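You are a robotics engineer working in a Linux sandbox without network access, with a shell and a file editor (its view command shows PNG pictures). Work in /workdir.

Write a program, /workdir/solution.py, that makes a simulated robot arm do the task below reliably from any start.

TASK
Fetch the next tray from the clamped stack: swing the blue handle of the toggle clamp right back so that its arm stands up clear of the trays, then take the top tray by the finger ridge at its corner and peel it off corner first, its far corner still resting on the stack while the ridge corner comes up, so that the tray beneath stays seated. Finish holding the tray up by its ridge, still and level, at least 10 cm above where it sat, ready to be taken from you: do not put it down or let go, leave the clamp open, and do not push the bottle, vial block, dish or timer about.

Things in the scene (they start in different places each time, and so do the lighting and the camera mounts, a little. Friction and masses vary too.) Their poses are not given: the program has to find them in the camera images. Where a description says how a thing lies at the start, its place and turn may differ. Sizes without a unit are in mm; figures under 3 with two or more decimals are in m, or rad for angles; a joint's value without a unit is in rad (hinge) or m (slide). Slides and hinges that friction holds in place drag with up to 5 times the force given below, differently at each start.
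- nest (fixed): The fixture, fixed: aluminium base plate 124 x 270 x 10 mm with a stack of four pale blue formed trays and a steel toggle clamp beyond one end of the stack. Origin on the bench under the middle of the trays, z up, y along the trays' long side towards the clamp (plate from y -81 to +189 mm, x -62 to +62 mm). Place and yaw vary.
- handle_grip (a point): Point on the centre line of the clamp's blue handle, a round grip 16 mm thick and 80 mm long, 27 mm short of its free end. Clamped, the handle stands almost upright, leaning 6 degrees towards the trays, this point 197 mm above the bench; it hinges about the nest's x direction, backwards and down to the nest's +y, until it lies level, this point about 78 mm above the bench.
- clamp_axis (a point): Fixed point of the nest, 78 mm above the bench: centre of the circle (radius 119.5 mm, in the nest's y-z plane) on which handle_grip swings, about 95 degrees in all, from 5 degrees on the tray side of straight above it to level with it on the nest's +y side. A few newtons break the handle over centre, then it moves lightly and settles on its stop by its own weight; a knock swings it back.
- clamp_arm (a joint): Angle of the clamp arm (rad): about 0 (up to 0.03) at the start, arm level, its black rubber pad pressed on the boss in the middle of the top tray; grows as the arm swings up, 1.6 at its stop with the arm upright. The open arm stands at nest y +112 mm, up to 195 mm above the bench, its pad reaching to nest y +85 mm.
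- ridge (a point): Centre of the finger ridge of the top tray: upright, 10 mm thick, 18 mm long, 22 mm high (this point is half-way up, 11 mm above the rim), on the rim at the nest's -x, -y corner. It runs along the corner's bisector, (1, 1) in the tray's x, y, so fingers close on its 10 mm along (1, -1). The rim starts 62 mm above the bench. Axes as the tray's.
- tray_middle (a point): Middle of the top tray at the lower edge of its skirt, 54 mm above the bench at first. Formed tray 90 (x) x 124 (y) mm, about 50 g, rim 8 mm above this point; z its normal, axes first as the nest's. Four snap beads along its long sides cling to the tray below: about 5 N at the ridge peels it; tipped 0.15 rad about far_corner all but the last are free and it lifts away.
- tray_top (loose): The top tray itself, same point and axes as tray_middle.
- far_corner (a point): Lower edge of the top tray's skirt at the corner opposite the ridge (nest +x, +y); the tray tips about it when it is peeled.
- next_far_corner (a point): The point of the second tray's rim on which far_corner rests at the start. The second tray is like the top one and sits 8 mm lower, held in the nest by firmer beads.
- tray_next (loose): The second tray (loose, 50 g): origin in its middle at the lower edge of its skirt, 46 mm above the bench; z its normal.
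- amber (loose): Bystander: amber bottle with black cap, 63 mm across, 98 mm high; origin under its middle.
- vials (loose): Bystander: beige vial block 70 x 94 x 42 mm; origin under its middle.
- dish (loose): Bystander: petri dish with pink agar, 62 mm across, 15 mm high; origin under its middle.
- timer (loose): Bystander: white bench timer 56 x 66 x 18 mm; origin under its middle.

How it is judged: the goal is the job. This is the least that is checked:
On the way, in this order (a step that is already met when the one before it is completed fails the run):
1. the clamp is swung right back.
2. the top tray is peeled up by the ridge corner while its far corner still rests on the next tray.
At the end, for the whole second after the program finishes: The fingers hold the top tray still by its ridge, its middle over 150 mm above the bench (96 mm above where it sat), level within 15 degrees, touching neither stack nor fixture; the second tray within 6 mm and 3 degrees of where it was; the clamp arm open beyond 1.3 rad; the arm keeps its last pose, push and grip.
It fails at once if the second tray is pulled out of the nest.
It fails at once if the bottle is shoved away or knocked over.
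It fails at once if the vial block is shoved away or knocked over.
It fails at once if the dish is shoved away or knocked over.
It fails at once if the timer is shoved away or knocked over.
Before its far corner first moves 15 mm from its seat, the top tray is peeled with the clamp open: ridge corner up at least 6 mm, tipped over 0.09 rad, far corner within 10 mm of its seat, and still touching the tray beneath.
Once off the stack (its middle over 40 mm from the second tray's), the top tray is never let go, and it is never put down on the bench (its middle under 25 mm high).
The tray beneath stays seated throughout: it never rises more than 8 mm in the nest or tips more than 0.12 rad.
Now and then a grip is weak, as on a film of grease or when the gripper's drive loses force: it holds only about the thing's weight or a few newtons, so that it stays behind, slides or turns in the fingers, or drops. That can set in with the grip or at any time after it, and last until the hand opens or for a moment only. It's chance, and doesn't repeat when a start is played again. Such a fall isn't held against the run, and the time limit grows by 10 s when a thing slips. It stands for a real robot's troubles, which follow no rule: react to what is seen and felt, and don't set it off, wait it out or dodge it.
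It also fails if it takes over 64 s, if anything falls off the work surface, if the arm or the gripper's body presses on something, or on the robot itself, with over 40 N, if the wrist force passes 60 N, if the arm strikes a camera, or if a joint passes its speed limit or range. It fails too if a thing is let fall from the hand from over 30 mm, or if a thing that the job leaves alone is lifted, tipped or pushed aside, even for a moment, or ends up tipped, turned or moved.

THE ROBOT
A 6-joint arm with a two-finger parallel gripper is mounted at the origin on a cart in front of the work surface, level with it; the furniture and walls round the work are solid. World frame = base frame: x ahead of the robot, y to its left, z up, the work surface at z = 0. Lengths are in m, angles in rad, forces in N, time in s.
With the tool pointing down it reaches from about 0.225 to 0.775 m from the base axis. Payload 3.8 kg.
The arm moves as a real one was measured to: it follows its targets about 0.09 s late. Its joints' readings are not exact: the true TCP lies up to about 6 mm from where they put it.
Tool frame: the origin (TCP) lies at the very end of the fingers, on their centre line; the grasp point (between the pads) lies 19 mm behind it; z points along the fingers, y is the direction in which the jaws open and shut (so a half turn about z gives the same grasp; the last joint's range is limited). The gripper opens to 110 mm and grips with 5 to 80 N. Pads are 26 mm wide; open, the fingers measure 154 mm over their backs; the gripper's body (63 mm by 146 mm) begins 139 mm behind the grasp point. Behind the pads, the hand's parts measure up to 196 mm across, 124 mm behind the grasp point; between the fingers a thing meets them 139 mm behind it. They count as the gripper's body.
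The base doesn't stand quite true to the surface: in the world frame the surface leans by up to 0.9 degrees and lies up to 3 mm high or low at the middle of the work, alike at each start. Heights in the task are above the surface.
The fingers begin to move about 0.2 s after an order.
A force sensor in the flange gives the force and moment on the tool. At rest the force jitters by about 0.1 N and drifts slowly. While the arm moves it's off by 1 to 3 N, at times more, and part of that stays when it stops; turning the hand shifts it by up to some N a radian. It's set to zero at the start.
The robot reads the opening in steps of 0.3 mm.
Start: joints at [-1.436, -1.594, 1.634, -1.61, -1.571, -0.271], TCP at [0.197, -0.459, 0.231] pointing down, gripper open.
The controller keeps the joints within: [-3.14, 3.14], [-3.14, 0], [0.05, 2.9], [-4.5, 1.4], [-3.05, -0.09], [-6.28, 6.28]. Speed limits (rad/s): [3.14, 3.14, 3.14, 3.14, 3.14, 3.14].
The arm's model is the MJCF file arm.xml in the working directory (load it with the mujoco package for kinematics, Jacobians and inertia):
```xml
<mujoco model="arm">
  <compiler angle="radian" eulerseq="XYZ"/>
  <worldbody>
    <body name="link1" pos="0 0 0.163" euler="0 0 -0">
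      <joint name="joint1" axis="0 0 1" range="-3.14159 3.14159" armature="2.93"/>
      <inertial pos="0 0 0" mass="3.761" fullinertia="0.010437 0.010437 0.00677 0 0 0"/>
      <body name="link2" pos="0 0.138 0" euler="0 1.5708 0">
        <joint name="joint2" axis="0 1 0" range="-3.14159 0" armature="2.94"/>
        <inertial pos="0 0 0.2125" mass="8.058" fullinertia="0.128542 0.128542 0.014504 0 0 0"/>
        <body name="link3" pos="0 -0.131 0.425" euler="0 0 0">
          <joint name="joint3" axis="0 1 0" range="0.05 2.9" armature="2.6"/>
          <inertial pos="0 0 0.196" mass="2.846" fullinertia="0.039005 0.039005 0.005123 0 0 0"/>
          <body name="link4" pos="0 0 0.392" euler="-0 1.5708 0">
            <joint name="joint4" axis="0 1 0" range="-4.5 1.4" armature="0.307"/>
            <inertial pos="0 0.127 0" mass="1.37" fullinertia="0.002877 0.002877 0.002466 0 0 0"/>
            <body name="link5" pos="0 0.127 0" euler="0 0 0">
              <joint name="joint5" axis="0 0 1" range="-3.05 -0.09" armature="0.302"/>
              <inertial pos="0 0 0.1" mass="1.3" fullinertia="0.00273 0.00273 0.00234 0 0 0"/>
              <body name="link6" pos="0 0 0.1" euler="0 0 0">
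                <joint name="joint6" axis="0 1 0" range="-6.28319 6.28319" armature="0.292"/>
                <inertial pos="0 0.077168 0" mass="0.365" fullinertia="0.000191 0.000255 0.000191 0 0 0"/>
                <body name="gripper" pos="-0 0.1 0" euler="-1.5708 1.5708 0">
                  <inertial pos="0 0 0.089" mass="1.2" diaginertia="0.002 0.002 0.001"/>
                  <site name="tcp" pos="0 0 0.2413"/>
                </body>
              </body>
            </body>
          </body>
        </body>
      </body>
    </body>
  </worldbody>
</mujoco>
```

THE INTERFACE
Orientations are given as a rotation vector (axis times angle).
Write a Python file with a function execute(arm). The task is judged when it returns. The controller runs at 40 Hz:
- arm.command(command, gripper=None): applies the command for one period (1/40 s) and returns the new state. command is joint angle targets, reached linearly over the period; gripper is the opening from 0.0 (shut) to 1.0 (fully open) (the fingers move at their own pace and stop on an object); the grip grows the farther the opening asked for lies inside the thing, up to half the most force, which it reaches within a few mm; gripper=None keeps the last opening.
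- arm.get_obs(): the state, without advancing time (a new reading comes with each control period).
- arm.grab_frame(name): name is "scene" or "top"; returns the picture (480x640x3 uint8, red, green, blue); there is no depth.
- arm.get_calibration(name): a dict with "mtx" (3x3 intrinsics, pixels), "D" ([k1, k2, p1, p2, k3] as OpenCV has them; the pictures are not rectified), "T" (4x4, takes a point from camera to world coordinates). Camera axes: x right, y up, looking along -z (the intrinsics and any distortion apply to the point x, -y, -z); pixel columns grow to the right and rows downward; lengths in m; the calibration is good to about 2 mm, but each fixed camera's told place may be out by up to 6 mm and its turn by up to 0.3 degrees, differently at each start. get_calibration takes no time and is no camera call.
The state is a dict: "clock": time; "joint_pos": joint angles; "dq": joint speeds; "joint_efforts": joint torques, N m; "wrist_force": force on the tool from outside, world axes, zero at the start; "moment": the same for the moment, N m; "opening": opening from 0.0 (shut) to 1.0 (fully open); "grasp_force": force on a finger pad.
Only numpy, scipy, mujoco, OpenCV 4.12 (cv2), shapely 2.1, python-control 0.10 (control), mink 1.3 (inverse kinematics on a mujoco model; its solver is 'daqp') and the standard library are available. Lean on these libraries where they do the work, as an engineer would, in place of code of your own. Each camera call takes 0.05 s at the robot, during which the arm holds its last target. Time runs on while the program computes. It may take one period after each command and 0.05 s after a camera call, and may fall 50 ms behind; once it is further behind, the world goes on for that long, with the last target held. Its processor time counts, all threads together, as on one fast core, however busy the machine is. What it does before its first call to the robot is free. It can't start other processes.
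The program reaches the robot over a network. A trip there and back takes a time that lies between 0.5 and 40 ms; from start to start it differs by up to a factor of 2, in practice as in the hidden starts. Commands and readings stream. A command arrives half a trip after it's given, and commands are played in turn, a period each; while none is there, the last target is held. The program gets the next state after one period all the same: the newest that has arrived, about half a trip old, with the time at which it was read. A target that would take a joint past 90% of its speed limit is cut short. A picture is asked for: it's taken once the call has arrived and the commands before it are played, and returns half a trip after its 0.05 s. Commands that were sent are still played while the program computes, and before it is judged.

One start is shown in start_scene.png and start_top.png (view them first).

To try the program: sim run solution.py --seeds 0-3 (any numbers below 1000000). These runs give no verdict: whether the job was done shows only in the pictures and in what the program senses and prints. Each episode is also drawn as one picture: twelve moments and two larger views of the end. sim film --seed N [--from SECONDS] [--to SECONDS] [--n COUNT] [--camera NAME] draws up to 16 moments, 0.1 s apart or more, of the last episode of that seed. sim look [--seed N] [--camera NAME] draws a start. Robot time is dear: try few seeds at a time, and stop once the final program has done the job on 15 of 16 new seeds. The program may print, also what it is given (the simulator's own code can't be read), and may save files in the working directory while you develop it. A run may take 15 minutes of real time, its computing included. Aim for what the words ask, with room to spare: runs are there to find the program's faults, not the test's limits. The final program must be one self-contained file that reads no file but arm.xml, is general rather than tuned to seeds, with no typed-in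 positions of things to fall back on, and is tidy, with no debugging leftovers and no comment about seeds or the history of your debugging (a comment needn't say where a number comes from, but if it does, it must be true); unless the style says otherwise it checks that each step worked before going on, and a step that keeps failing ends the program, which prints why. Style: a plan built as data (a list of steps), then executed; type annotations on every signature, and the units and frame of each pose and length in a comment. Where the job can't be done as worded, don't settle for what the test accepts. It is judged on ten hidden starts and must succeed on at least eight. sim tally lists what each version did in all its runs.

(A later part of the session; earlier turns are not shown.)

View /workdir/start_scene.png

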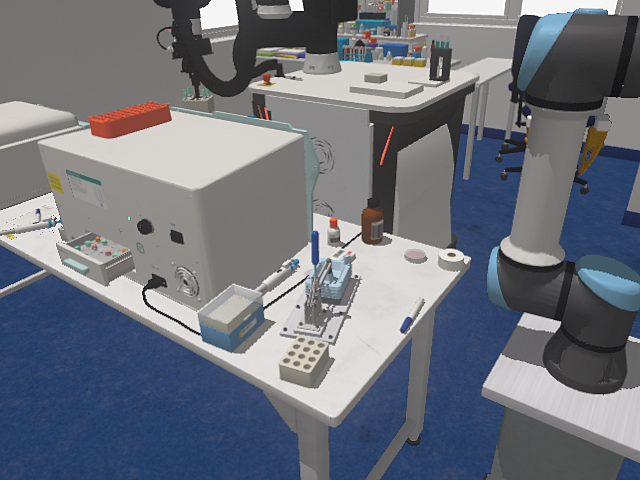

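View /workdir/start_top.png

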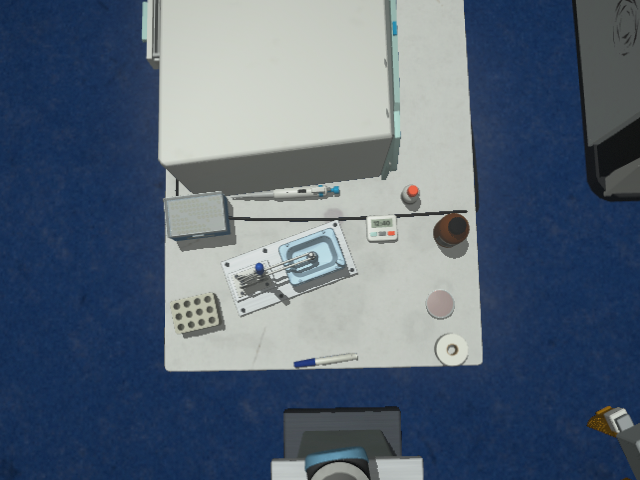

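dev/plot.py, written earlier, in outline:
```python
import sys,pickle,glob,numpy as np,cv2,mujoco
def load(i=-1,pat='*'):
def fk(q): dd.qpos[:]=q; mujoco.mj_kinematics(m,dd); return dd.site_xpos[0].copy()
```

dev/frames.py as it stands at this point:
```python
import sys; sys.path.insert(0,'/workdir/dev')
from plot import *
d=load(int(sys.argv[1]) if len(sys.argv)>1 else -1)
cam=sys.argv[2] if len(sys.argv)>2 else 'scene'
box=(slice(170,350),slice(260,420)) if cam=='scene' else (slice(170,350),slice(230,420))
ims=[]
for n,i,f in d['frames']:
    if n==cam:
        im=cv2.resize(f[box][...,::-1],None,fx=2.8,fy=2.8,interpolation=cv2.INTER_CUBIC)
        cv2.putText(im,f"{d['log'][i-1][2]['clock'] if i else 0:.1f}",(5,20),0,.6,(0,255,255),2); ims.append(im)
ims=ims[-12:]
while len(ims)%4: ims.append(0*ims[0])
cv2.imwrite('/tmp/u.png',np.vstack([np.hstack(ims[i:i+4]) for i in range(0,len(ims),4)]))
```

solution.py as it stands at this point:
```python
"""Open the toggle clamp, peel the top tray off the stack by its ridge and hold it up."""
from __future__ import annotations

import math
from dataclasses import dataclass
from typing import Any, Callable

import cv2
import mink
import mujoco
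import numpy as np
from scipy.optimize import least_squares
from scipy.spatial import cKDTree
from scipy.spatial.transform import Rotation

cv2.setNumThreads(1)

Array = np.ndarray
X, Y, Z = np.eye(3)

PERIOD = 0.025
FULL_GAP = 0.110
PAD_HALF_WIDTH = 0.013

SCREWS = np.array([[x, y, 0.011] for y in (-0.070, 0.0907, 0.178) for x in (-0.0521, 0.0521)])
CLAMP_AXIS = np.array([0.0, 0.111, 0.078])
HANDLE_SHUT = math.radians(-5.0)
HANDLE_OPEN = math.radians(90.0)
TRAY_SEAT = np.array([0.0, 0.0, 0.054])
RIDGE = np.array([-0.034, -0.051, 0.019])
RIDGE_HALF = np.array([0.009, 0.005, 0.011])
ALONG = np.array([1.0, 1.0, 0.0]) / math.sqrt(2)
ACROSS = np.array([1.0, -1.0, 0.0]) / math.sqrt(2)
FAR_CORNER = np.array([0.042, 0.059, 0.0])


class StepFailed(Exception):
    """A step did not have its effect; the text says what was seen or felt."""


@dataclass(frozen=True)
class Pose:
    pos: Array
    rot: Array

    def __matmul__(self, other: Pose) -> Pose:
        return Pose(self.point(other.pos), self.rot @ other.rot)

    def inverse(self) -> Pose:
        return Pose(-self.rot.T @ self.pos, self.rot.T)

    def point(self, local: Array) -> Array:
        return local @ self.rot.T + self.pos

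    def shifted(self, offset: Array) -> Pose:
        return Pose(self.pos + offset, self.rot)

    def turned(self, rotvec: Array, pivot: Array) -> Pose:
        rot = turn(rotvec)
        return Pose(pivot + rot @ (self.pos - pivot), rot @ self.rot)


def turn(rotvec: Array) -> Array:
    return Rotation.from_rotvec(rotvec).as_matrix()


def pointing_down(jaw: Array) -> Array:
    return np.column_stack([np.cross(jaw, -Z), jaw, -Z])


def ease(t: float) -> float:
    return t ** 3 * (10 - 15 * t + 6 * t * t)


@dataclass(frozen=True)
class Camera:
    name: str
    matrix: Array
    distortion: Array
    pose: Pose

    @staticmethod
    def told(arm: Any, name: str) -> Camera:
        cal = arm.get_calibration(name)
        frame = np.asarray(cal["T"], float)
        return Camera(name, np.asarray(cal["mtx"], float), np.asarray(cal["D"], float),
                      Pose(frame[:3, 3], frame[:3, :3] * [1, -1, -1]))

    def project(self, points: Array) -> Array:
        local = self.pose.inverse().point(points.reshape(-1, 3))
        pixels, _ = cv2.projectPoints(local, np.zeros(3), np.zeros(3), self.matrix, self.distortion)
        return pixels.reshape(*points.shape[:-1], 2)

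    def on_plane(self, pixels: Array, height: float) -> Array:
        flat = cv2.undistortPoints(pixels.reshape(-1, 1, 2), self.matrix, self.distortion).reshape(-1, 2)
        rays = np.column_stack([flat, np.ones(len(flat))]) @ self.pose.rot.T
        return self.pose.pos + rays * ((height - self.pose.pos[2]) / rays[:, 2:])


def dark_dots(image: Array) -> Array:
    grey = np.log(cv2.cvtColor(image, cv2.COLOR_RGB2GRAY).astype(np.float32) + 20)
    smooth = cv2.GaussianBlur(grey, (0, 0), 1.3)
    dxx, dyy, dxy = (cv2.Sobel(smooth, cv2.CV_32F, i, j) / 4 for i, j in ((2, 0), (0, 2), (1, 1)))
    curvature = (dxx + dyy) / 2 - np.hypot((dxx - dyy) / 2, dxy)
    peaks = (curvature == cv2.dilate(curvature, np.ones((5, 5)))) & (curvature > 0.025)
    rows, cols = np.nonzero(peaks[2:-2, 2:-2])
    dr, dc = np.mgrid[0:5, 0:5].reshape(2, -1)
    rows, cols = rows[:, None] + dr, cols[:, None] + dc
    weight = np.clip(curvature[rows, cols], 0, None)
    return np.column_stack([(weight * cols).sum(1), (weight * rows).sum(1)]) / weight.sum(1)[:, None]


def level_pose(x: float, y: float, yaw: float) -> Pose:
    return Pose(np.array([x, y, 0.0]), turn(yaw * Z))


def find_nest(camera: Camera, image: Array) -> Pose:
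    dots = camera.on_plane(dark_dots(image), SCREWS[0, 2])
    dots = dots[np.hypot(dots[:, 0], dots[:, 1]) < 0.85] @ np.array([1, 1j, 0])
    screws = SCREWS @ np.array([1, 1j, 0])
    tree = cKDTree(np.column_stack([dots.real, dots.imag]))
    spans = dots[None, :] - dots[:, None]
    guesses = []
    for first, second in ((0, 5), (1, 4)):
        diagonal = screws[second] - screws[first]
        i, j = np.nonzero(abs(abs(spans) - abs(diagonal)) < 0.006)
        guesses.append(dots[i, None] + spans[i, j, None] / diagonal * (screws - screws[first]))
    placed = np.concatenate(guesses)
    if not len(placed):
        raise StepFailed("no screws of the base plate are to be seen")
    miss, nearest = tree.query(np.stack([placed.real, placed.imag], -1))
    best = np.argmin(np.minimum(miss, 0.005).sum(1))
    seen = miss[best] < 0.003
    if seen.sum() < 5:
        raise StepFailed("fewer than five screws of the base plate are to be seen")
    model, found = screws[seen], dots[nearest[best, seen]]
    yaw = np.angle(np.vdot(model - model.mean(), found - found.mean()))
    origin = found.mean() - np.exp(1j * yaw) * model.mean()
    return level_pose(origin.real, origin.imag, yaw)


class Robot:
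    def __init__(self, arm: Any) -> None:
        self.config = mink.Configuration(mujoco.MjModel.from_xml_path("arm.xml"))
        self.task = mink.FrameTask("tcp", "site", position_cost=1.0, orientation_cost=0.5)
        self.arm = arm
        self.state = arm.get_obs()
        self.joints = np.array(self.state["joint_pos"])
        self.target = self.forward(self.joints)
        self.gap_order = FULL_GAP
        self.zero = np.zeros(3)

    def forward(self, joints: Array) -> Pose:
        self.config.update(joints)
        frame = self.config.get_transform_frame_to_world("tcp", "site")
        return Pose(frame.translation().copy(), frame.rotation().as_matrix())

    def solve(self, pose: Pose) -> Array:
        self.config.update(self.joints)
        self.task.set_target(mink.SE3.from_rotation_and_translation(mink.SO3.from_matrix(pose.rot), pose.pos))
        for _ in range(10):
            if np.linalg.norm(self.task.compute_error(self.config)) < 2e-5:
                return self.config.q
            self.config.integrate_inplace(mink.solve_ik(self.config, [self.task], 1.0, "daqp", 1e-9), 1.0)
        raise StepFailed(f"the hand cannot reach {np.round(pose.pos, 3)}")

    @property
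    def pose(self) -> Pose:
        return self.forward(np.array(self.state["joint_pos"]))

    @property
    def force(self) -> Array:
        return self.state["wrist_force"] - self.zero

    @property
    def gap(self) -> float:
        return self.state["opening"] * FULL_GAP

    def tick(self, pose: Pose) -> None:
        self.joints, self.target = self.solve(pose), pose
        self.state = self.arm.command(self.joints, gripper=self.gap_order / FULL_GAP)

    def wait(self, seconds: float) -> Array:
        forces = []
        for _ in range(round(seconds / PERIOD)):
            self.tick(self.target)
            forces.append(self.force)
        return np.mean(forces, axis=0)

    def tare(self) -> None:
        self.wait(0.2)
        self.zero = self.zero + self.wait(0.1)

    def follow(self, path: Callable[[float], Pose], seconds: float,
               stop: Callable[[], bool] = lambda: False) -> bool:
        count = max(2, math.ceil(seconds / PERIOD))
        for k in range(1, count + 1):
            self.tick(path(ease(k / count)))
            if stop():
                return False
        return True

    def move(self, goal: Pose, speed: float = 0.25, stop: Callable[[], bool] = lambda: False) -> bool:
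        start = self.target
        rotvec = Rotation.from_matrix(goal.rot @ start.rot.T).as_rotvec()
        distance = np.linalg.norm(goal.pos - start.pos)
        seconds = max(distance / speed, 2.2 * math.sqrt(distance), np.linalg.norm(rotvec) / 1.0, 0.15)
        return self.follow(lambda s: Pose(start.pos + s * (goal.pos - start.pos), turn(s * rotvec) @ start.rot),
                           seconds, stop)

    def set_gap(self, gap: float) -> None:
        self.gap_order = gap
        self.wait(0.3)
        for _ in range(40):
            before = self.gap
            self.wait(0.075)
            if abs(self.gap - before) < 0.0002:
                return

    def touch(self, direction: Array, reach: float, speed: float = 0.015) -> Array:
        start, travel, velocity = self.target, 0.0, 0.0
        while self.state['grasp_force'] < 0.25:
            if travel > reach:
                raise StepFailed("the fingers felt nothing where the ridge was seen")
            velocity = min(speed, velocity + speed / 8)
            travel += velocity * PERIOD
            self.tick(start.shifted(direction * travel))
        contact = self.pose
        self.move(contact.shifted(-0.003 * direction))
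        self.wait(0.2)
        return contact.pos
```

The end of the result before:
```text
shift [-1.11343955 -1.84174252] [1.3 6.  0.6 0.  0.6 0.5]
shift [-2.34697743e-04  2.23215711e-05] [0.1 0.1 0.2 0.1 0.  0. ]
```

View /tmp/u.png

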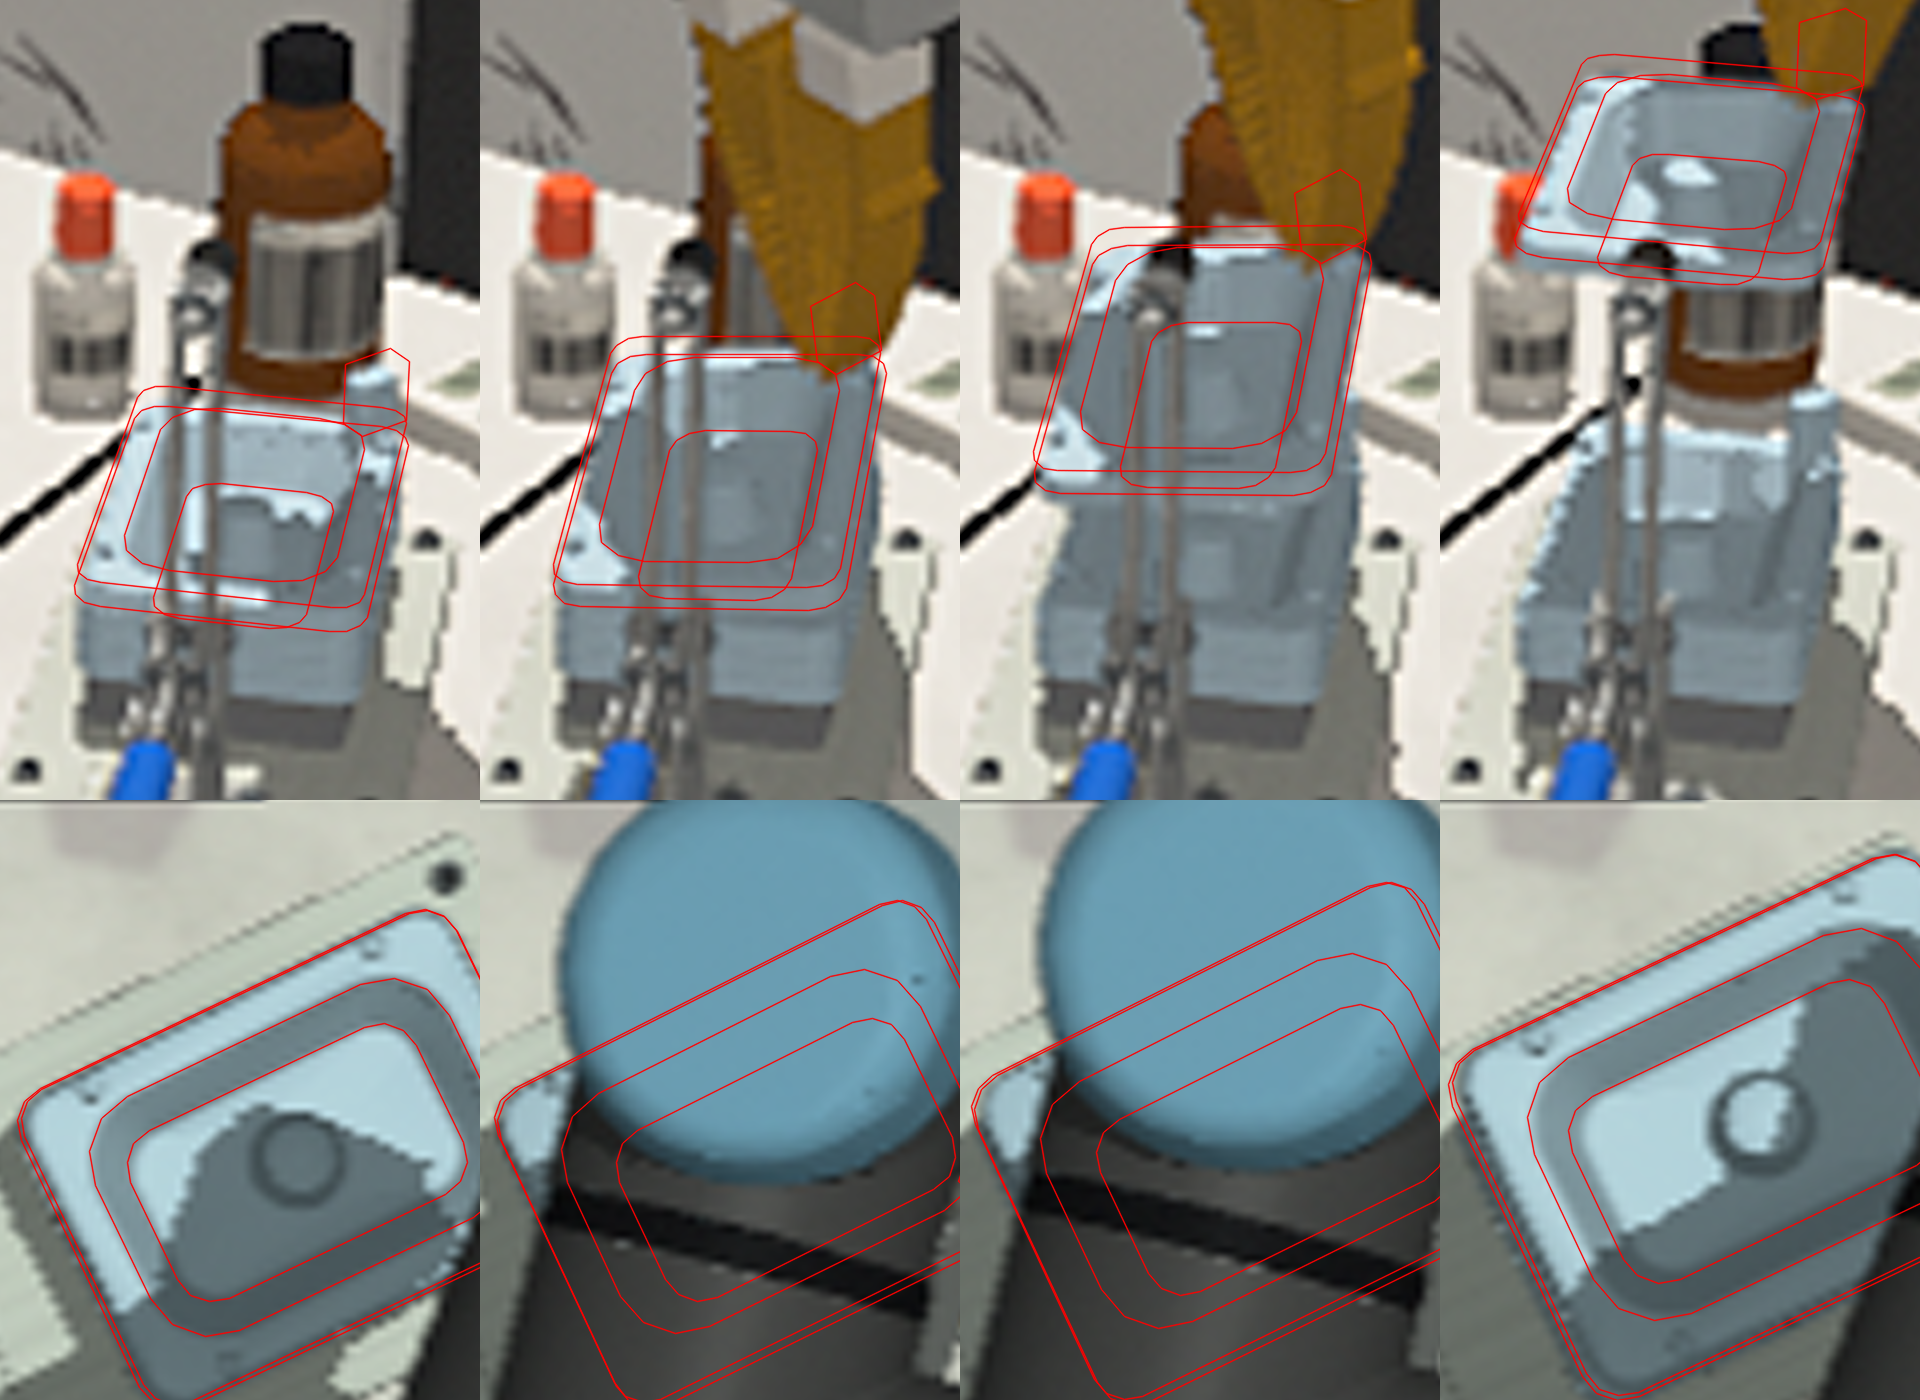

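```bash
cd /workdir && cat > solution.py <<'E'
"""Open the toggle clamp, peel the top tray off the stack by its ridge and hold it up.

The top camera finds the nest by the screws of its base plate. The fingers then feel for the
ridge while the stack is still clamped, which takes out the errors of the camera and the arm.
Both cameras check the work, and find the tray again if it slips from the fingers.

Units: m, rad, N, s; pixels are (column, row). Frames:
  world  the robot's base
  nest   on the bench under the middle of the trays; y towards the clamp, z up
  tray   middle of a tray at the lower edge of its skirt; axes as the nest's while seated
  tool   at the fingertips; z along the fingers, y along the jaws' travel
"""
from __future__ import annotations

import math
from dataclasses import dataclass, replace
from typing import Any, Callable

import cv2
import mink
import mujoco
import numpy as np
from scipy.optimize import differential_evolution, minimize
from scipy.spatial import cKDTree
from scipy.spatial.transform import Rotation

cv2.setNumThreads(1)

Array = np.ndarray
X, Y, Z = np.eye(3)


class StepFailed(Exception):
    """A step did not have its effect; the text says what was seen or felt."""


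# ---------------------------------------------------------------- geometry

@dataclass(frozen=True)
class Pose:
    """A frame as seen from its parent frame."""

    pos: Array  # m, parent frame
    rot: Array  # 3 x 3; the columns are the frame's axes in the parent frame

    def __matmul__(self, child: Pose) -> Pose:
        return Pose(self.point(child.pos), self.rot @ child.rot)

    def inverse(self) -> Pose:
        return Pose(-self.rot.T @ self.pos, self.rot.T)

    def point(self, local: Array) -> Array:
        """Take points (m) from this frame to the parent frame."""
        return local @ self.rot.T + self.pos

    def shifted(self, offset: Array) -> Pose:
        """This pose moved by offset (m, parent frame)."""
        return Pose(self.pos + offset, self.rot)

    def turned(self, rotvec: Array, pivot: Array) -> Pose:
        """This pose turned by rotvec (rad) about pivot (m), both in the parent frame."""
        rot = turn(rotvec)
        return Pose(pivot + rot @ (self.pos - pivot), rot @ self.rot)

    @property
    def tilt(self) -> float:
        """Angle (rad) between this frame's z and the parent's."""
        return math.acos(min(1.0, self.rot[2, 2]))


def turn(rotvec: Array) -> Array:
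    """Rotation matrix of a rotation vector (rad)."""
    return cv2.Rodrigues(rotvec)[0]


def pointing_down(pos: Array, jaw: Array) -> Pose:
    """Tool pose at pos (m) with the fingers along -z and the jaws along jaw, all in one frame."""
    return Pose(pos, np.column_stack([np.cross(jaw, -Z), jaw, -Z]))


def outline(half_x: float, half_y: float, radius: float, height: float) -> Array:
    """Points (m, tray frame) round a level rectangle with rounded corners (sizes in m)."""
    angles = np.radians(np.arange(0, 360, 90)[:, None] + [0, 30, 60, 90])
    centres = np.array([[1, 1], [-1, 1], [-1, -1], [1, -1]]) * [half_x - radius, half_y - radius]
    return np.stack([centres[:, :1] + radius * np.cos(angles), centres[:, 1:] + radius * np.sin(angles),
                     np.full(angles.shape, height)], -1).reshape(-1, 3)


ORIGIN = Pose(np.zeros(3), np.eye(3))

# The fixture: m and rad, nest frame. Handle angles run from upright towards +y.
SCREWS = np.array([[x, y, 0.011] for y in (-0.070, 0.0907, 0.178) for x in (-0.0521, 0.0521)])
CLAMP_AXIS = np.array([0.0, 0.111, 0.078])
HANDLE_SHUT, HANDLE_OPEN = math.radians(-5), math.radians(90)
HANDLE_SPAN = (0.072, 0.141)  # the blue grip's distance from CLAMP_AXIS, less its rounded ends
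HANDLE_RADIUS = 0.008
SEAT = ORIGIN.shifted(0.054 * Z)  # the top tray on the stack
TRAY_PITCH = 0.008
TRAYS_BENEATH = [SEAT.shifted(-k * TRAY_PITCH * Z) for k in (3, 2, 1)]

# A tray: m, tray frame.
ALONG = np.array([1.0, 1.0, 0.0]) / math.sqrt(2)  # the ridge's length, into the tray
ACROSS = np.array([-1.0, 1.0, 0.0]) / math.sqrt(2)  # the ridge's thickness
RIDGE_FOOT = np.array([-0.034, -0.051, 0.008])  # on the rim, under the middle of the ridge
RIDGE_LENGTH, RIDGE_THICKNESS, RIDGE_HEIGHT = 0.018, 0.010, 0.022
RIDGE_MIDDLE = RIDGE_FOOT + RIDGE_HEIGHT / 2 * Z
FAR_CORNER = np.array([0.042, 0.059, 0.0])
PEEL_AXIS = np.cross(Z, FAR_CORNER - RIDGE_FOOT) / np.linalg.norm((FAR_CORNER - RIDGE_FOOT)[:2])
FLANGE = np.vstack([outline(0.045, 0.062, 0.010, 0.0), outline(0.044, 0.061, 0.009, 0.008)])
WELL_MOUTH = outline(0.033, 0.050, 0.017, 0.008)
WELL_FLOOR = outline(0.024, 0.041, 0.010, -0.015)
RIDGE_BOX = np.array([RIDGE_FOOT + i * RIDGE_LENGTH * ALONG + j * RIDGE_THICKNESS * ACROSS + k * RIDGE_HEIGHT * Z
                      for i in (-0.5, 0.5) for j in (-0.5, 0.5) for k in (0, 1)])

# The robot.
PERIOD = 0.025  # s
FULL_GAP = 0.110  # m between the pads, fully open
PAD_WIDTH = 0.026  # m
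JOINT_SPEED = 1.9  # rad/s, the most that a move asks of a joint
TOUCH_FORCE = 0.25  # N on a pad that counts as contact
BUMP_FORCE = 22.0  # N of change at the wrist that ends any move
FIRM_GRIP = 25.0  # N on a pad

# The job.
TRAVEL_HEIGHT = 0.245  # m, nest frame: the fingertips clear the clamp, open or shut
PEEL_ANGLE = 0.2  # rad
CLEAR_LIFT = 0.035  # m from the peeled pose until the well is out of the tray beneath
HOLD = SEAT.shifted(np.array([0.0, -0.004, 0.118]))  # m, nest frame: the tray at the end
TIME_LIMIT = 64.0  # s


def handle_point(angle: float, radius: float) -> Array:
    """Point (m, nest frame) at radius (m) from the clamp's axis and at a handle angle (rad)."""
    return CLAMP_AXIS + radius * np.array([0.0, math.sin(angle), math.cos(angle)])


def tipped(tray: Pose, angle: float) -> Pose:
    """A tray (pose in the nest frame) tipped by angle (rad) about its far corner, ridge up."""
    return tray @ ORIGIN.turned(angle * PEEL_AXIS, FAR_CORNER)


# ---------------------------------------------------------------- seeing

@dataclass(frozen=True)
class Camera:
    matrix: Array  # pixels
    distortion: Array
    pose: Pose  # m, world or nest frame; OpenCV's camera axes

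    @staticmethod
    def calibrated(calibration: dict[str, Any]) -> Camera:
        """The camera, placed in the world frame."""
        frame = np.asarray(calibration["T"], float)
        return Camera(np.asarray(calibration["mtx"], float), np.asarray(calibration["D"], float),
                      Pose(frame[:3, 3], frame[:3, :3] * [1, -1, -1]))

    def project(self, points: Array) -> Array:
        """Pixels of points (m, in the frame the camera is placed in)."""
        local = (points - self.pose.pos) @ self.pose.rot
        return cv2.projectPoints(local, np.zeros(3), np.zeros(3), self.matrix, self.distortion)[0][:, 0]

    def on_plane(self, pixels: Array, height: float) -> Array:
        """Points (m) at z = height (m) seen at the pixels, in the frame the camera is placed in."""
        flat = cv2.undistortPoints(pixels[:, None], self.matrix, self.distortion)[:, 0]
        rays = np.column_stack([flat, np.ones(len(flat))]) @ self.pose.rot.T
        return self.pose.pos + rays * (height - self.pose.pos[2]) / rays[:, 2:]


def dark_dots(image: Array) -> Array:
    """Pixels of the centres of small, round, dark spots."""
    grey = np.log(cv2.cvtColor(image, cv2.COLOR_RGB2GRAY).astype(np.float32) + 20)
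    smooth = cv2.GaussianBlur(grey, (0, 0), 1.3)
    dxx, dyy, dxy = (cv2.Sobel(smooth, cv2.CV_32F, i, j) / 4 for i, j in ((2, 0), (0, 2), (1, 1)))
    curvature = (dxx + dyy) / 2 - np.hypot((dxx - dyy) / 2, dxy)  # the lesser one, so lines score nothing
    peaks = (curvature == cv2.dilate(curvature, np.ones((5, 5)))) & (curvature > 0.025)
    rows, cols = np.nonzero(peaks[2:-2, 2:-2])
    down, right = np.mgrid[0:5, 0:5].reshape(2, -1)
    rows, cols = rows[:, None] + down, cols[:, None] + right
    weight = np.clip(curvature[rows, cols], 0, None)
    return np.column_stack([(weight * cols).sum(1), (weight * rows).sum(1)]) / weight.sum(1)[:, None]


def nest_from_screws(camera: Camera, image: Array) -> Pose:
    """The nest (m, world frame), from the pattern of the six screws in its base plate."""
    as_complex = np.array([1, 1j, 0])  # points on the bench are x + iy (m)
    screws = SCREWS @ as_complex
    dots = camera.on_plane(dark_dots(image), SCREWS[0, 2]) @ as_complex
    spans = dots[None, :] - dots[:, None]
    guesses = []
    for first, second in ((0, 5), (1, 4)):
        diagonal = screws[second] - screws[first]
        i, j = np.nonzero(abs(abs(spans) - abs(diagonal)) < 0.006)
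        guesses.append(dots[i, None] + spans[i, j, None] / diagonal * (screws - screws[first]))
    placed = np.concatenate(guesses)
    miss, nearest = cKDTree(np.column_stack([dots.real, dots.imag])).query(np.dstack([placed.real, placed.imag]))
    if not np.any((miss < 0.003).sum(1) >= 5):
        raise StepFailed("fewer than five screws of the base plate are to be seen")
    best = np.argmin(np.minimum(miss, 0.003).sum(1))
    seen = miss[best] < 0.003
    model, found = screws[seen], dots[nearest[best, seen]]
    yaw = np.angle(np.vdot(model - model.mean(), found - found.mean()))
    origin = found.mean() - np.exp(1j * yaw) * model.mean()
    return Pose(np.array([origin.real, origin.imag, 0.0]), turn(yaw * Z))


def chroma(image: Array) -> Array:
    """Per pixel, the logarithms of green / red and blue / red, which shade hardly changes."""
    logs = np.log(image.astype(np.float32) + 8)
    return logs[..., 1:] - logs[..., :1]


class Eye:
    """A camera placed in the nest frame, which has learnt the trays' look from the full stack."""

    ZOOM = 3  # trays are drawn with this many dots to a pixel
    BACKGROUND, FLAT, WALL = range(3)  # what a drawn dot shows
    SHAPES = ((FLAT, np.vstack([WELL_MOUTH, WELL_FLOOR])), (FLAT, FLANGE), (WALL, WELL_MOUTH), (FLAT, WELL_FLOOR),
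              (FLAT, RIDGE_BOX))
    POINTS = np.vstack([points for _, points in SHAPES])  # m, tray frame
    ENDS = np.cumsum([0] + [len(points) for _, points in SHAPES])

    def __init__(self, camera: Camera, image: Array, from_above: bool) -> None:
        self.camera, self.from_above = camera, from_above
        self.size = np.array(image.shape[1::-1])
        stack = self.draw_stack(TRAYS_BENEATH + [SEAT])[1::self.ZOOM, 1::self.ZOOM]
        inside = (stack != self.BACKGROUND).astype(np.uint8)
        around = (cv2.dilate(inside, np.ones((31, 31))) > 0) & (inside == 0)
        colours, grey = chroma(image), image.mean(2)
        self.plain = np.median(colours[around], axis=0)
        self.blue = np.median(colours[stack == self.WALL], axis=0) - self.plain
        self.wall_grey, self.flat_grey = np.median(grey[stack == self.WALL]), np.median(grey[stack == self.FLAT])
        self.flat_blueness = float(np.median(self.blueness(image)[stack == self.FLAT]))
        if not from_above:
            self.align(image, inside)
        self.beneath = self.draw_stack(TRAYS_BENEATH)

    def align(self, image: Array, inside: Array) -> None:
        """Shift the camera's picture centre so that the drawn stack lies on the one it sees."""
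        x, y, width, height = cv2.boundingRect(inside)
        reach = 12  # pixels
        window = self.blueness(image)[y - reach:y + height + reach, x - reach:x + width + reach] - 0.5
        fit = cv2.matchTemplate(window, inside[y:y + height, x:x + width].astype(np.float32), cv2.TM_CCORR)
        rows, cols = np.nonzero(fit > fit.max() - 0.01 * inside.sum())
        matrix = self.camera.matrix.copy()
        matrix[:2, 2] += [cols.mean() - reach, rows.mean() - reach]
        self.camera = replace(self.camera, matrix=matrix)

    def blueness(self, image: Array) -> Array:
        """Per pixel, 1 for the trays' pale blue, falling to 0 for greyer or deeper colours."""
        colours = chroma(image) - self.plain
        share = colours @ self.blue / (self.blue @ self.blue)
        off_hue = np.linalg.norm(colours - share[..., None] * self.blue, axis=-1) / np.linalg.norm(self.blue)
        fits = np.minimum.reduce([(share - 0.25) / 0.5, (2.0 - share) / 0.4, (0.45 - off_hue) / 0.2,
                                  (image.mean(2) - 35) / 15])
        return np.clip(fits, 0, 1).astype(np.float32)

    def draw(self, tray: Pose) -> tuple[tuple[slice, slice], Array]:
        """Draw a tray (pose in the nest frame): the part of the zoomed picture it takes, and its dots."""
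        dots = (self.camera.project(tray.point(self.POINTS)) + 0.5) * self.ZOOM - 0.5
        dots = np.rint(dots).clip(0, self.size * self.ZOOM - 1).astype(np.int32)
        x, y, width, height = cv2.boundingRect(dots)
        dots -= np.array([x, y], np.int32)
        labels = np.zeros((height, width), np.uint8)
        for (label, _), start, end in zip(self.SHAPES, self.ENDS, self.ENDS[1:]):
            cv2.fillConvexPoly(labels, cv2.convexHull(dots[start:end]), label)
        return np.s_[y:y + height, x:x + width], labels

    def draw_stack(self, trays: list[Pose]) -> Array:
        """The whole zoomed picture of trays (poses in the nest frame), the lowest first."""
        canvas = np.zeros(self.size[::-1] * self.ZOOM, np.uint8)
        for tray in trays:
            part, labels = self.draw(tray)
            np.copyto(canvas[part], labels, where=labels != self.BACKGROUND)
        return canvas

    def misfit(self, image: Array) -> Callable[[Pose], float]:
        """How badly the top tray at a pose (nest frame) explains the picture, in pixels."""
        blue = self.blueness(image)
        costs = [blue, 1 - blue, 1 - blue]
        if self.from_above:  # from there, the well's wall shows as a dark ring between bright faces
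            light = np.clip((image.mean(2) - self.wall_grey) / (self.flat_grey - self.wall_grey), 0, 1)
            costs[self.WALL] = np.maximum(1 - blue, light)
            costs[self.FLAT] = np.maximum(self.flat_blueness * (1 - blue), 0.7 * (1 - light))
        present = np.choose(self.beneath[1::self.ZOOM, 1::self.ZOOM], costs)
        changes = {label: cv2.resize((costs[label] - present).astype(np.float32), None, fx=self.ZOOM, fy=self.ZOOM)
                   for label in (self.FLAT, self.WALL)}

        def cost(tray: Pose) -> float:
            part, labels = self.draw(tray)
            return sum(float(change[part][labels == label].sum()) for label, change in changes.items()) / self.ZOOM ** 2

        return cost

    def cover(self, image: Array, tray: Pose) -> float:
        """The share of the outline of a tray (pose in the nest frame) that is filled with pale blue."""
        inside = self.draw_stack([tray])[1::self.ZOOM, 1::self.ZOOM] != self.BACKGROUND
        return float(self.blueness(image)[inside].mean())

    def handle_angle(self, image: Array) -> float:
        """The angle (rad) at which the clamp's deep blue handle is seen."""
        deep_blue = cv2.GaussianBlur((chroma(image)[..., 1] - self.plain[1] > 0.55).astype(np.float32), (0, 0), 1.5)
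        angles = np.linspace(HANDLE_SHUT, HANDLE_OPEN, 39)
        points = np.array([handle_point(a, r) for a in angles for r in np.linspace(*HANDLE_SPAN, 12)])
        pixels = self.camera.project(points).reshape(len(angles), -1, 2).astype(np.float32)
        fit = cv2.remap(deep_blue, pixels, None, cv2.INTER_LINEAR).mean(1)
        if fit.max() < 0.4:
            raise StepFailed("the blue handle is not to be seen on the clamp")
        return float(angles[fit > 0.95 * fit.max()].mean())


def refine(cost: Callable[[Array], float], start: Array, steps: Array) -> Array:
    """The nearest minimum of cost; steps gives each parameter's first stride, in its own unit."""
    simplex = np.vstack([np.zeros(len(start)), np.eye(len(start))])
    options = {"initial_simplex": simplex, "xatol": 0.05, "fatol": 0.5, "maxfev": 60 * len(start)}
    return start + steps * minimize(lambda p: cost(start + steps * p), simplex[0], method="Nelder-Mead",
                                    options=options).x


# ---------------------------------------------------------------- moving

def never() -> bool:
    return False


class Robot:
    """The arm and its gripper. Tool poses, directions and forces are all in the work frame."""

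    def __init__(self, arm: Any) -> None:
        self.config = mink.Configuration(mujoco.MjModel.from_xml_path("arm.xml"))
        self.task = mink.FrameTask("tcp", "site", position_cost=1.0, orientation_cost=0.5)
        self.arm = arm
        self.state = arm.get_obs()
        self.frame = ORIGIN  # the work frame (m, world frame): the nest, once that is found
        self.joints = np.array(self.state["joint_pos"])  # rad, as last ordered
        self.target = self.pose  # the tool pose last ordered
        self.gap_order = FULL_GAP  # m

    def set_frame(self, frame: Pose) -> None:
        """Work in this frame (m, world frame) from now on."""
        self.target = frame.inverse() @ self.frame @ self.target
        self.frame = frame

    @property
    def pose(self) -> Pose:
        """The tool's pose (m) by the joints' readings."""
        self.config.update(np.array(self.state["joint_pos"]))
        tool = self.config.get_transform_frame_to_world("tcp", "site")
        return self.frame.inverse() @ Pose(tool.translation(), tool.rotation().as_matrix())

    @property
    def force(self) -> Array:
        """Force on the tool (N). Its offset wanders, so only its changes mean anything."""
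        return self.state["wrist_force"] @ self.frame.rot

    @property
    def pad_force(self) -> float:
        """Force on the pads (N), from a grip or from anything the fingers touch."""
        return self.state["grasp_force"]

    @property
    def gap(self) -> float:
        """Distance between the pads (m)."""
        return self.state["opening"] * FULL_GAP

    def solve(self, pose: Pose, near: Array) -> Array:
        """Joint angles (rad) for a tool pose, close to the angles near."""
        world = self.frame @ pose
        self.config.update(near)
        self.task.set_target(mink.SE3.from_rotation_and_translation(mink.SO3.from_matrix(world.rot), world.pos))
        for _ in range(12):
            if np.linalg.norm(self.task.compute_error(self.config)) < 2e-5:
                return self.config.q
            self.config.integrate_inplace(mink.solve_ik(self.config, [self.task], 1.0, "daqp", 1e-9), 1.0)
        raise StepFailed(f"the hand cannot reach {np.round(world.pos, 3)}")

    def tick(self, pose: Pose) -> None:
        """Order a tool pose for one period."""
        self.joints, self.target = self.solve(pose, self.joints), pose
        self.state = self.arm.command(self.joints, gripper=self.gap_order / FULL_GAP)

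    def wait(self, seconds: float) -> None:
        for _ in range(round(seconds / PERIOD)):
            self.tick(self.target)

    def follow(self, path: Callable[[float], Pose], seconds: float, stop: Callable[[], bool] = never) -> bool:
        """Run smoothly along tool poses path(0) to path(1); False if stop() cut that short."""
        joints = [self.joints]
        for share in np.linspace(0, 1, 9)[1:]:
            joints.append(self.solve(path(share), joints[-1]))
        peak = 1.875  # of the speed profile below, over its mean
        seconds = max(seconds, peak * 8 * np.abs(np.diff(joints, axis=0)).max() / JOINT_SPEED)
        times = np.linspace(0, 1, math.ceil(seconds / PERIOD) + 1)
        shares = times ** 3 * (10 - 15 * times + 6 * times ** 2)
        force_before = self.force
        for k in range(1, len(shares)):
            self.tick(path(shares[k]))
            if stop():
                return False
            if np.linalg.norm(self.force - force_before) > BUMP_FORCE:
                for share in shares[k - 1::-1][:10]:
                    self.tick(path(share))
                raise StepFailed("the hand ran into something")
        return True

    def move(self, goal: Pose, speed: float = 0.3, stop: Callable[[], bool] = never) -> bool:
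        """Go straight to a tool pose at a mean speed (m/s) or less; False if stop() cut that short."""
        start = self.target
        rotvec = Rotation.from_matrix(goal.rot @ start.rot.T).as_rotvec()
        distance = np.linalg.norm(goal.pos - start.pos)
        seconds = max(distance / speed, 2.0 * math.sqrt(distance), math.sqrt(np.linalg.norm(rotvec)), 0.15)
        return self.follow(lambda s: Pose(start.pos + s * (goal.pos - start.pos), turn(s * rotvec) @ start.rot),
                           seconds, stop)

    def rise(self) -> None:
        """Go straight up to the travel height."""
        self.move(self.target.shifted(max(0.0, TRAVEL_HEIGHT - self.target.pos[2]) * Z))

    def travel(self, goal: Pose) -> None:
        """Take the empty hand over the top of everything to a tool pose, and down along its fingers."""
        above = goal.shifted(goal.rot[:, 2] * (TRAVEL_HEIGHT - goal.pos[2]) / goal.rot[2, 2])
        self.rise()
        self.move(above)
        self.move(goal)

    def nearer_grasp(self, pose: Pose) -> Pose:
        """The tool pose or its twin half a turn about the fingers, whichever is nearer the hand's."""
        return pose if pose.rot[:, 1] @ self.target.rot[:, 1] > 0 else Pose(pose.pos, pose.rot * [-1, -1, 1])

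    def set_gap(self, gap: float) -> None:
        """Bring the jaws gently to a gap (m), or onto whatever is between them."""
        for order in np.linspace(self.gap_order, gap, 2 + int(abs(gap - self.gap_order) / 0.002)):
            self.gap_order = order
            self.tick(self.target)
        self.wait(0.4)

    def touch(self, direction: Array, reach: float, what: str, speed: float = 0.015,
              force: float = TOUCH_FORCE) -> Array:
        """Creep at speed (m/s) for at most reach (m) until the pads feel force (N), then back off.

        Returns where the fingertips were (m) at the contact.
        """
        self.wait(0.1)
        if self.pad_force > force:
            raise StepFailed(f"the fingers are already on something before feeling for {what}")
        start, travel = self.target, 0.0
        while self.pad_force <= force:
            if travel > reach:
                raise StepFailed(f"the fingers did not find {what}")
            travel += speed * PERIOD
            self.tick(start.shifted(travel * direction))
        contact = self.pose.pos
        self.move(Pose(contact - 0.003 * direction, start.rot))
        self.wait(0.1)
        return contact


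# ---------------------------------------------------------------- the job

class Job:
    """The steps of the task and what they have learnt. Poses are in m, nest frame, unless noted."""

    def __init__(self, arm: Any) -> None:
        self.arm = arm
        self.robot = Robot(arm)
        self.start = self.robot.target  # m, world frame; here the arm is out of both cameras' way
        self.eyes: dict[str, Eye] = {}
        self.tray = SEAT  # where the top tray lies until it is picked up
        self.hand_on_tray = ORIGIN  # the tool's pose (m, tray frame) in the grip
        self.straddle = 0.050  # m between the pads when they first go down round the ridge

    def find_nest(self) -> None:
        """Find the nest with the top camera, and place both cameras in its frame."""
        images = {name: self.arm.grab_frame(name) for name in ("top", "scene")}
        cameras = {name: Camera.calibrated(self.arm.get_calibration(name)) for name in images}
        nest = nest_from_screws(cameras["top"], images["top"])
        for name, camera in cameras.items():
            self.eyes[name] = Eye(replace(camera, pose=nest.inverse() @ camera.pose), images[name], name == "top")
        if self.eyes["scene"].cover(images["scene"], SEAT) < 0.5:
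            raise StepFailed("no pale blue tray is to be seen on the nest")
        self.robot.set_frame(nest)

    def feel_ridge(self) -> None:
        """Touch the rim and two faces of the ridge, and move the nest frame to where they are felt."""
        robot, foot = self.robot, SEAT.point(RIDGE_FOOT)
        hand = pointing_down(foot, ACROSS)

        def correct(direction: Array, contact: Array, expected: float) -> None:
            """The fingertips' contact (m) was expected this far (m) from the ridge's foot."""
            error = (contact - foot) @ direction - expected
            robot.set_frame(robot.frame @ ORIGIN.shifted(error * direction))

        robot.gap_order = self.straddle
        robot.travel(hand.shifted(0.012 * ALONG + 0.034 * Z))
        robot.move(hand.shifted(0.012 * ALONG + 0.014 * Z), 0.04, lambda: robot.pad_force > TOUCH_FORCE)
        if robot.pad_force > TOUCH_FORCE:
            self.straddle += 0.016
            raise StepFailed("a finger came down on top of the ridge")
        correct(Z, robot.touch(-Z, 0.026, "the rim"), 0.0)

        robot.move(hand.shifted(0.005 * Z))
        play = (robot.gap - RIDGE_THICKNESS) / 2
        correct(ACROSS, robot.touch(ACROSS, 2 * play, "the ridge's side"), play)

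        abreast = (RIDGE_LENGTH + PAD_WIDTH) / 2
        robot.move(hand.shifted(0.005 * Z))
        robot.move(hand.shifted(0.005 * Z - (abreast + 0.018) * ALONG))
        robot.set_gap(0.002)
        correct(ALONG, robot.touch(ALONG, 0.036, "the ridge's end"), -abreast)

    def open_clamp(self) -> None:
        """Push the handle round with the back of the shut fingers, and press it onto its stop."""
        robot, eye = self.robot, self.eyes["scene"]

        def on_arc(angle: float) -> Pose:
            """The hand at a handle angle (rad), its narrow side outwards."""
            return pointing_down(handle_point(angle, 0.115), Y)

        first = eye.handle_angle(self.arm.grab_frame("scene")) - math.radians(24)
        last = HANDLE_OPEN - math.radians(11)
        robot.travel(on_arc(first))
        if not robot.follow(lambda s: on_arc(first + s * (last - first)), 3.5, lambda: robot.pad_force > 7.0):
            robot.move(robot.pose.shifted(0.005 * (Z - Y)))
            raise StepFailed("the handle does not give")
        height = robot.touch(-Z, 0.022, "the handle's stop", force=0.8)[2]
        robot.rise()
        if height > CLAMP_AXIS[2] + HANDLE_RADIUS + 0.008:
            raise StepFailed("the handle stopped short of level")
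        if eye.handle_angle(self.arm.grab_frame("scene")) < HANDLE_OPEN - math.radians(12):
            raise StepFailed("the handle did not stay down")

    def grip_ridge(self) -> None:
        """Go down round the ridge until the fingertips are just above the rim, and grip it."""
        robot, normal = self.robot, self.tray.rot[:, 2]
        hand = robot.nearer_grasp(self.tray @ pointing_down(RIDGE_FOOT, ACROSS))
        robot.gap_order = 0.028
        robot.travel(hand.shifted(0.032 * normal))
        if not robot.move(hand.shifted(0.006 * normal), 0.04, lambda: robot.pad_force > TOUCH_FORCE):
            raise StepFailed("a finger came down on something beside the ridge")
        rim = robot.touch(-normal, 0.014, "the rim", speed=0.010)
        if np.linalg.norm(rim - TRAYS_BENEATH[-1].point(RIDGE_FOOT)) < TRAY_PITCH / 2:
            raise StepFailed("the rim under the fingers is the second tray's")
        self.tray = self.tray.shifted(rim - hand.pos)
        robot.move(Pose(rim + 0.001 * normal, hand.rot))
        robot.set_gap(0.0)
        self.hand_on_tray = self.tray.inverse() @ robot.target
        if abs(robot.gap - RIDGE_THICKNESS) > 0.004:
            raise StepFailed(f"the jaws shut to {robot.gap * 1000:.0f} mm, so not on the ridge")
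        if robot.pad_force < FIRM_GRIP:
            raise StepFailed(f"the grip is only {robot.pad_force:.0f} N")

    def lost(self) -> bool:
        """Whether the jaws have shut on nothing."""
        return self.robot.gap < RIDGE_THICKNESS / 2

    def see_held_tray(self) -> tuple[Pose, float, float]:
        """The held tray's pose, and how far it has turned (rad) and slid (m) between the pads."""
        self.robot.wait(0.15)
        image = self.arm.grab_frame("scene")
        if self.lost():
            raise StepFailed("the ridge slipped out of the fingers")
        eye, expected = self.eyes["scene"], self.robot.pose @ self.hand_on_tray.inverse()
        misfit = eye.misfit(image)

        def slipped(slip: Array) -> Pose:
            """The tray after a droop about the jaws (rad) and slides down and along (m)."""
            return expected @ ORIGIN.turned(slip[0] * ACROSS, RIDGE_MIDDLE).shifted(slip[2] * ALONG - slip[1] * Z)

        def cost(slip: Array) -> float:
            return misfit(slipped(slip)) + 1e5 * (slip[1:] @ slip[1:])

        guesses = [np.array([droop, slide, 0.0]) for droop in np.arange(-0.24, 1.5, 0.12) for slide in (0.0, 0.01)]
        slip = refine(cost, min(guesses, key=cost), np.array([0.06, 0.004, 0.003]))
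        print("DBG slip", np.round(slip * [57.3, 1e3, 1e3], 1), round(eye.cover(image, slipped(slip)), 2))
        if eye.cover(image, slipped(slip)) < 0.5:
            raise StepFailed("the tray is not to be seen in the fingers")
        return slipped(slip), float(slip[0]), float(np.linalg.norm(slip[1:]))

    def peel(self) -> None:
        """Tip the tray about its far corner, and see that it came with the fingers."""
        robot = self.robot
        robot.follow(lambda s: tipped(self.tray, s * PEEL_ANGLE) @ self.hand_on_tray, 2.2, self.lost)
        _, droop, slide = self.see_held_tray()
        if abs(droop) > 0.1 or slide > 0.007 or robot.pad_force < FIRM_GRIP:
            free = robot.force
            robot.follow(lambda s: tipped(self.tray, (1 - s) * PEEL_ANGLE) @ self.hand_on_tray, 1.8,
                         lambda: (robot.force - free)[2] > 6.0)
            raise StepFailed(f"the grip gave: the tray turned {math.degrees(droop):.0f} deg "
                             f"and slid {slide * 1000:.0f} mm")

    def lift(self) -> None:
        """Draw the tipped tray straight up out of the one beneath, then raise and level it."""
        robot = self.robot
        if not (robot.move(robot.target.shifted(CLEAR_LIFT * Z), 0.03, self.lost)
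                and robot.move(HOLD @ self.hand_on_tray, 0.08, self.lost)):
            raise StepFailed("the tray slipped out of the fingers")

    def hold(self) -> None:
        """See that the tray is high, level and still, making up for any slip in the fingers."""
        tray, droop, slide = self.see_held_tray()
        print("DBG hold", tray.pos, tray.tilt)

    def find_tray(self) -> None:
        """Take the hand out of the way and find where the top tray has come to lie."""
        robot = self.robot
        robot.set_gap(0.028)
        robot.rise()
        robot.move(Pose(robot.frame.inverse().point(self.start.pos), pointing_down(Z, ACROSS).rot))
        robot.wait(0.2)
        images = {name: self.arm.grab_frame(name) for name in self.eyes}
        self.tray = SEAT


@dataclass(frozen=True)
class Step:
    name: str
    run: Callable[[], None]
    tries: int  # the program ends when the step has failed this often
    on_failure: tuple[Step, ...] = ()  # steps to do before it is tried again


def make_plan(job: Job) -> list[Step]:
    find_tray = Step("find the tray again", job.find_tray, 2)
    grip = Step("grip the ridge", job.grip_ridge, 3, (find_tray,))
    peel = Step("peel the tray", job.peel, 3, (find_tray, grip))
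    lift = Step("lift the tray", job.lift, 3, (find_tray, grip, peel))
    return [
        Step("find the nest", job.find_nest, 3),
        Step("feel for the ridge", job.feel_ridge, 3),
        Step("open the clamp", job.open_clamp, 3),
        grip,
        peel,
        lift,
        Step("hold the tray level", job.hold, 3, (find_tray, grip, peel, lift)),
    ]


def execute(arm: Any) -> None:
    job = Job(arm)
    pending = make_plan(job)
    failures: dict[str, int] = {}
    while pending:
        step = pending.pop(0)
        try:
            step.run()
            print(f"{arm.get_obs()['clock']:5.1f} s  {step.name}: done")
        except StepFailed as reason:
            print(f"{arm.get_obs()['clock']:5.1f} s  {step.name}: {reason}")
            failures[step.name] = failures.get(step.name, 0) + 1
            if failures[step.name] >= step.tries:
                print(f"Giving up: could not {step.name} in {step.tries} tries.")
                return
            pending[:0] = [*step.on_failure, step]
E
cat > dev/off.py <<'E'
import sys,time; sys.path[:0]=['/workdir','/workdir/dev']
from solution import *
from plot import load
class Replay:
    def __init__(s,d): s.d=d; s.k=0; s.i=0; s.F={n:[(i,f) for m,i,f in d['frames'] if m==n] for n in('top','scene')}; s.sel={'top':0,'scene':0}
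    def get_calibration(s,n): return s.d['cal'][n]
    def get_obs(s): return s.d['log'][s.i][2]
    def command(s,q,gripper=None): return s.get_obs()
    def grab_frame(s,n): return s.F[n][s.sel[n]][1]
    def at(s,k,n='scene'): s.sel[n]=k; s.i=max(0,s.F[n][k][0]-1)
def overlay(eye,img,poses,k=6,half=55):
    im=cv2.resize(img,None,fx=k,fy=k,interpolation=cv2.INTER_CUBIC); cam=eye.camera
    for pose,col in zip(poses,[(255,0,0),(0,255,0),(255,255,0)]):
        for P in (FLANGE[16:],WELL_MOUTH): cv2.polylines(im,[((cam.project(pose.point(P))+.5)*k).astype(np.int32)],True,col,1,cv2.LINE_AA)
        cv2.polylines(im,[cv2.convexHull(((cam.project(pose.point(RIDGE_BOX))+.5)*k).astype(np.int32))],True,col,1,cv2.LINE_AA)
    c=(cam.project(((poses[0].pos+SEAT.pos)/2)[None])[0]*k).astype(int); h=half*k
    return im[c[1]-h:c[1]+h,c[0]-h:c[0]+h,::-1]
if __name__=='__main__':
    d=load(-1,'e2*'); a=Replay(d); j=Job(a); t=time.time(); j.find_nest(); print('t',time.time()-t)
    e=j.eyes['scene']; print(e.camera.matrix[:2,2]-d['cal']['scene']['mtx'][:2,2],e.blue,e.cover(a.grab_frame('scene'),SEAT))
    j.robot.set_frame(Pose(*d['marks'][-1][1]))
    for k in (0,3,4,7): a.at(k); print('handle',np.degrees(e.handle_angle(a.grab_frame('scene'))))
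    a.at(4); j.robot.state=a.get_obs(); j.hand_on_tray=SEAT.inverse()@j.robot.pose; j.robot.target=j.robot.pose; j.robot.joints=a.get_obs()['joint_pos']; out=[]
    for k in (5,6,7):
        a.at(k); t=time.time(); p,_,_=j.see_held_tray(); print(time.time()-t,p.pos,p.tilt); out.append(overlay(e,a.grab_frame('scene'),[p],5))
    cv2.imwrite('/tmp/u.png',np.hstack(out))
E
python dev/off.py
```

View /tmp/u.png

```text
t 0.1187751293182373
[-1.2 -0.6] [0.12124014 0.20405674] 0.7289570569992065
handle -3.7499999999999996
handle 87.5
handle 87.5
handle 87.5
DBG slip [3.1 3.  1.8] 0.81
0.08530020713806152 [0.00057221 0.00067656 0.06206728] 0.25283688871242443
DBG slip [ 1.7  4.1 -0. ] 0.8
0.09659004211425781 [-0.00019812 -0.00011077  0.10267829] 0.2287582683586513
DBG slip [-2.7  4.5 -1.4] 0.85
0.09532785415649414 [-0.00034426 -0.000337    0.17232317] 0.047721790535106334
```

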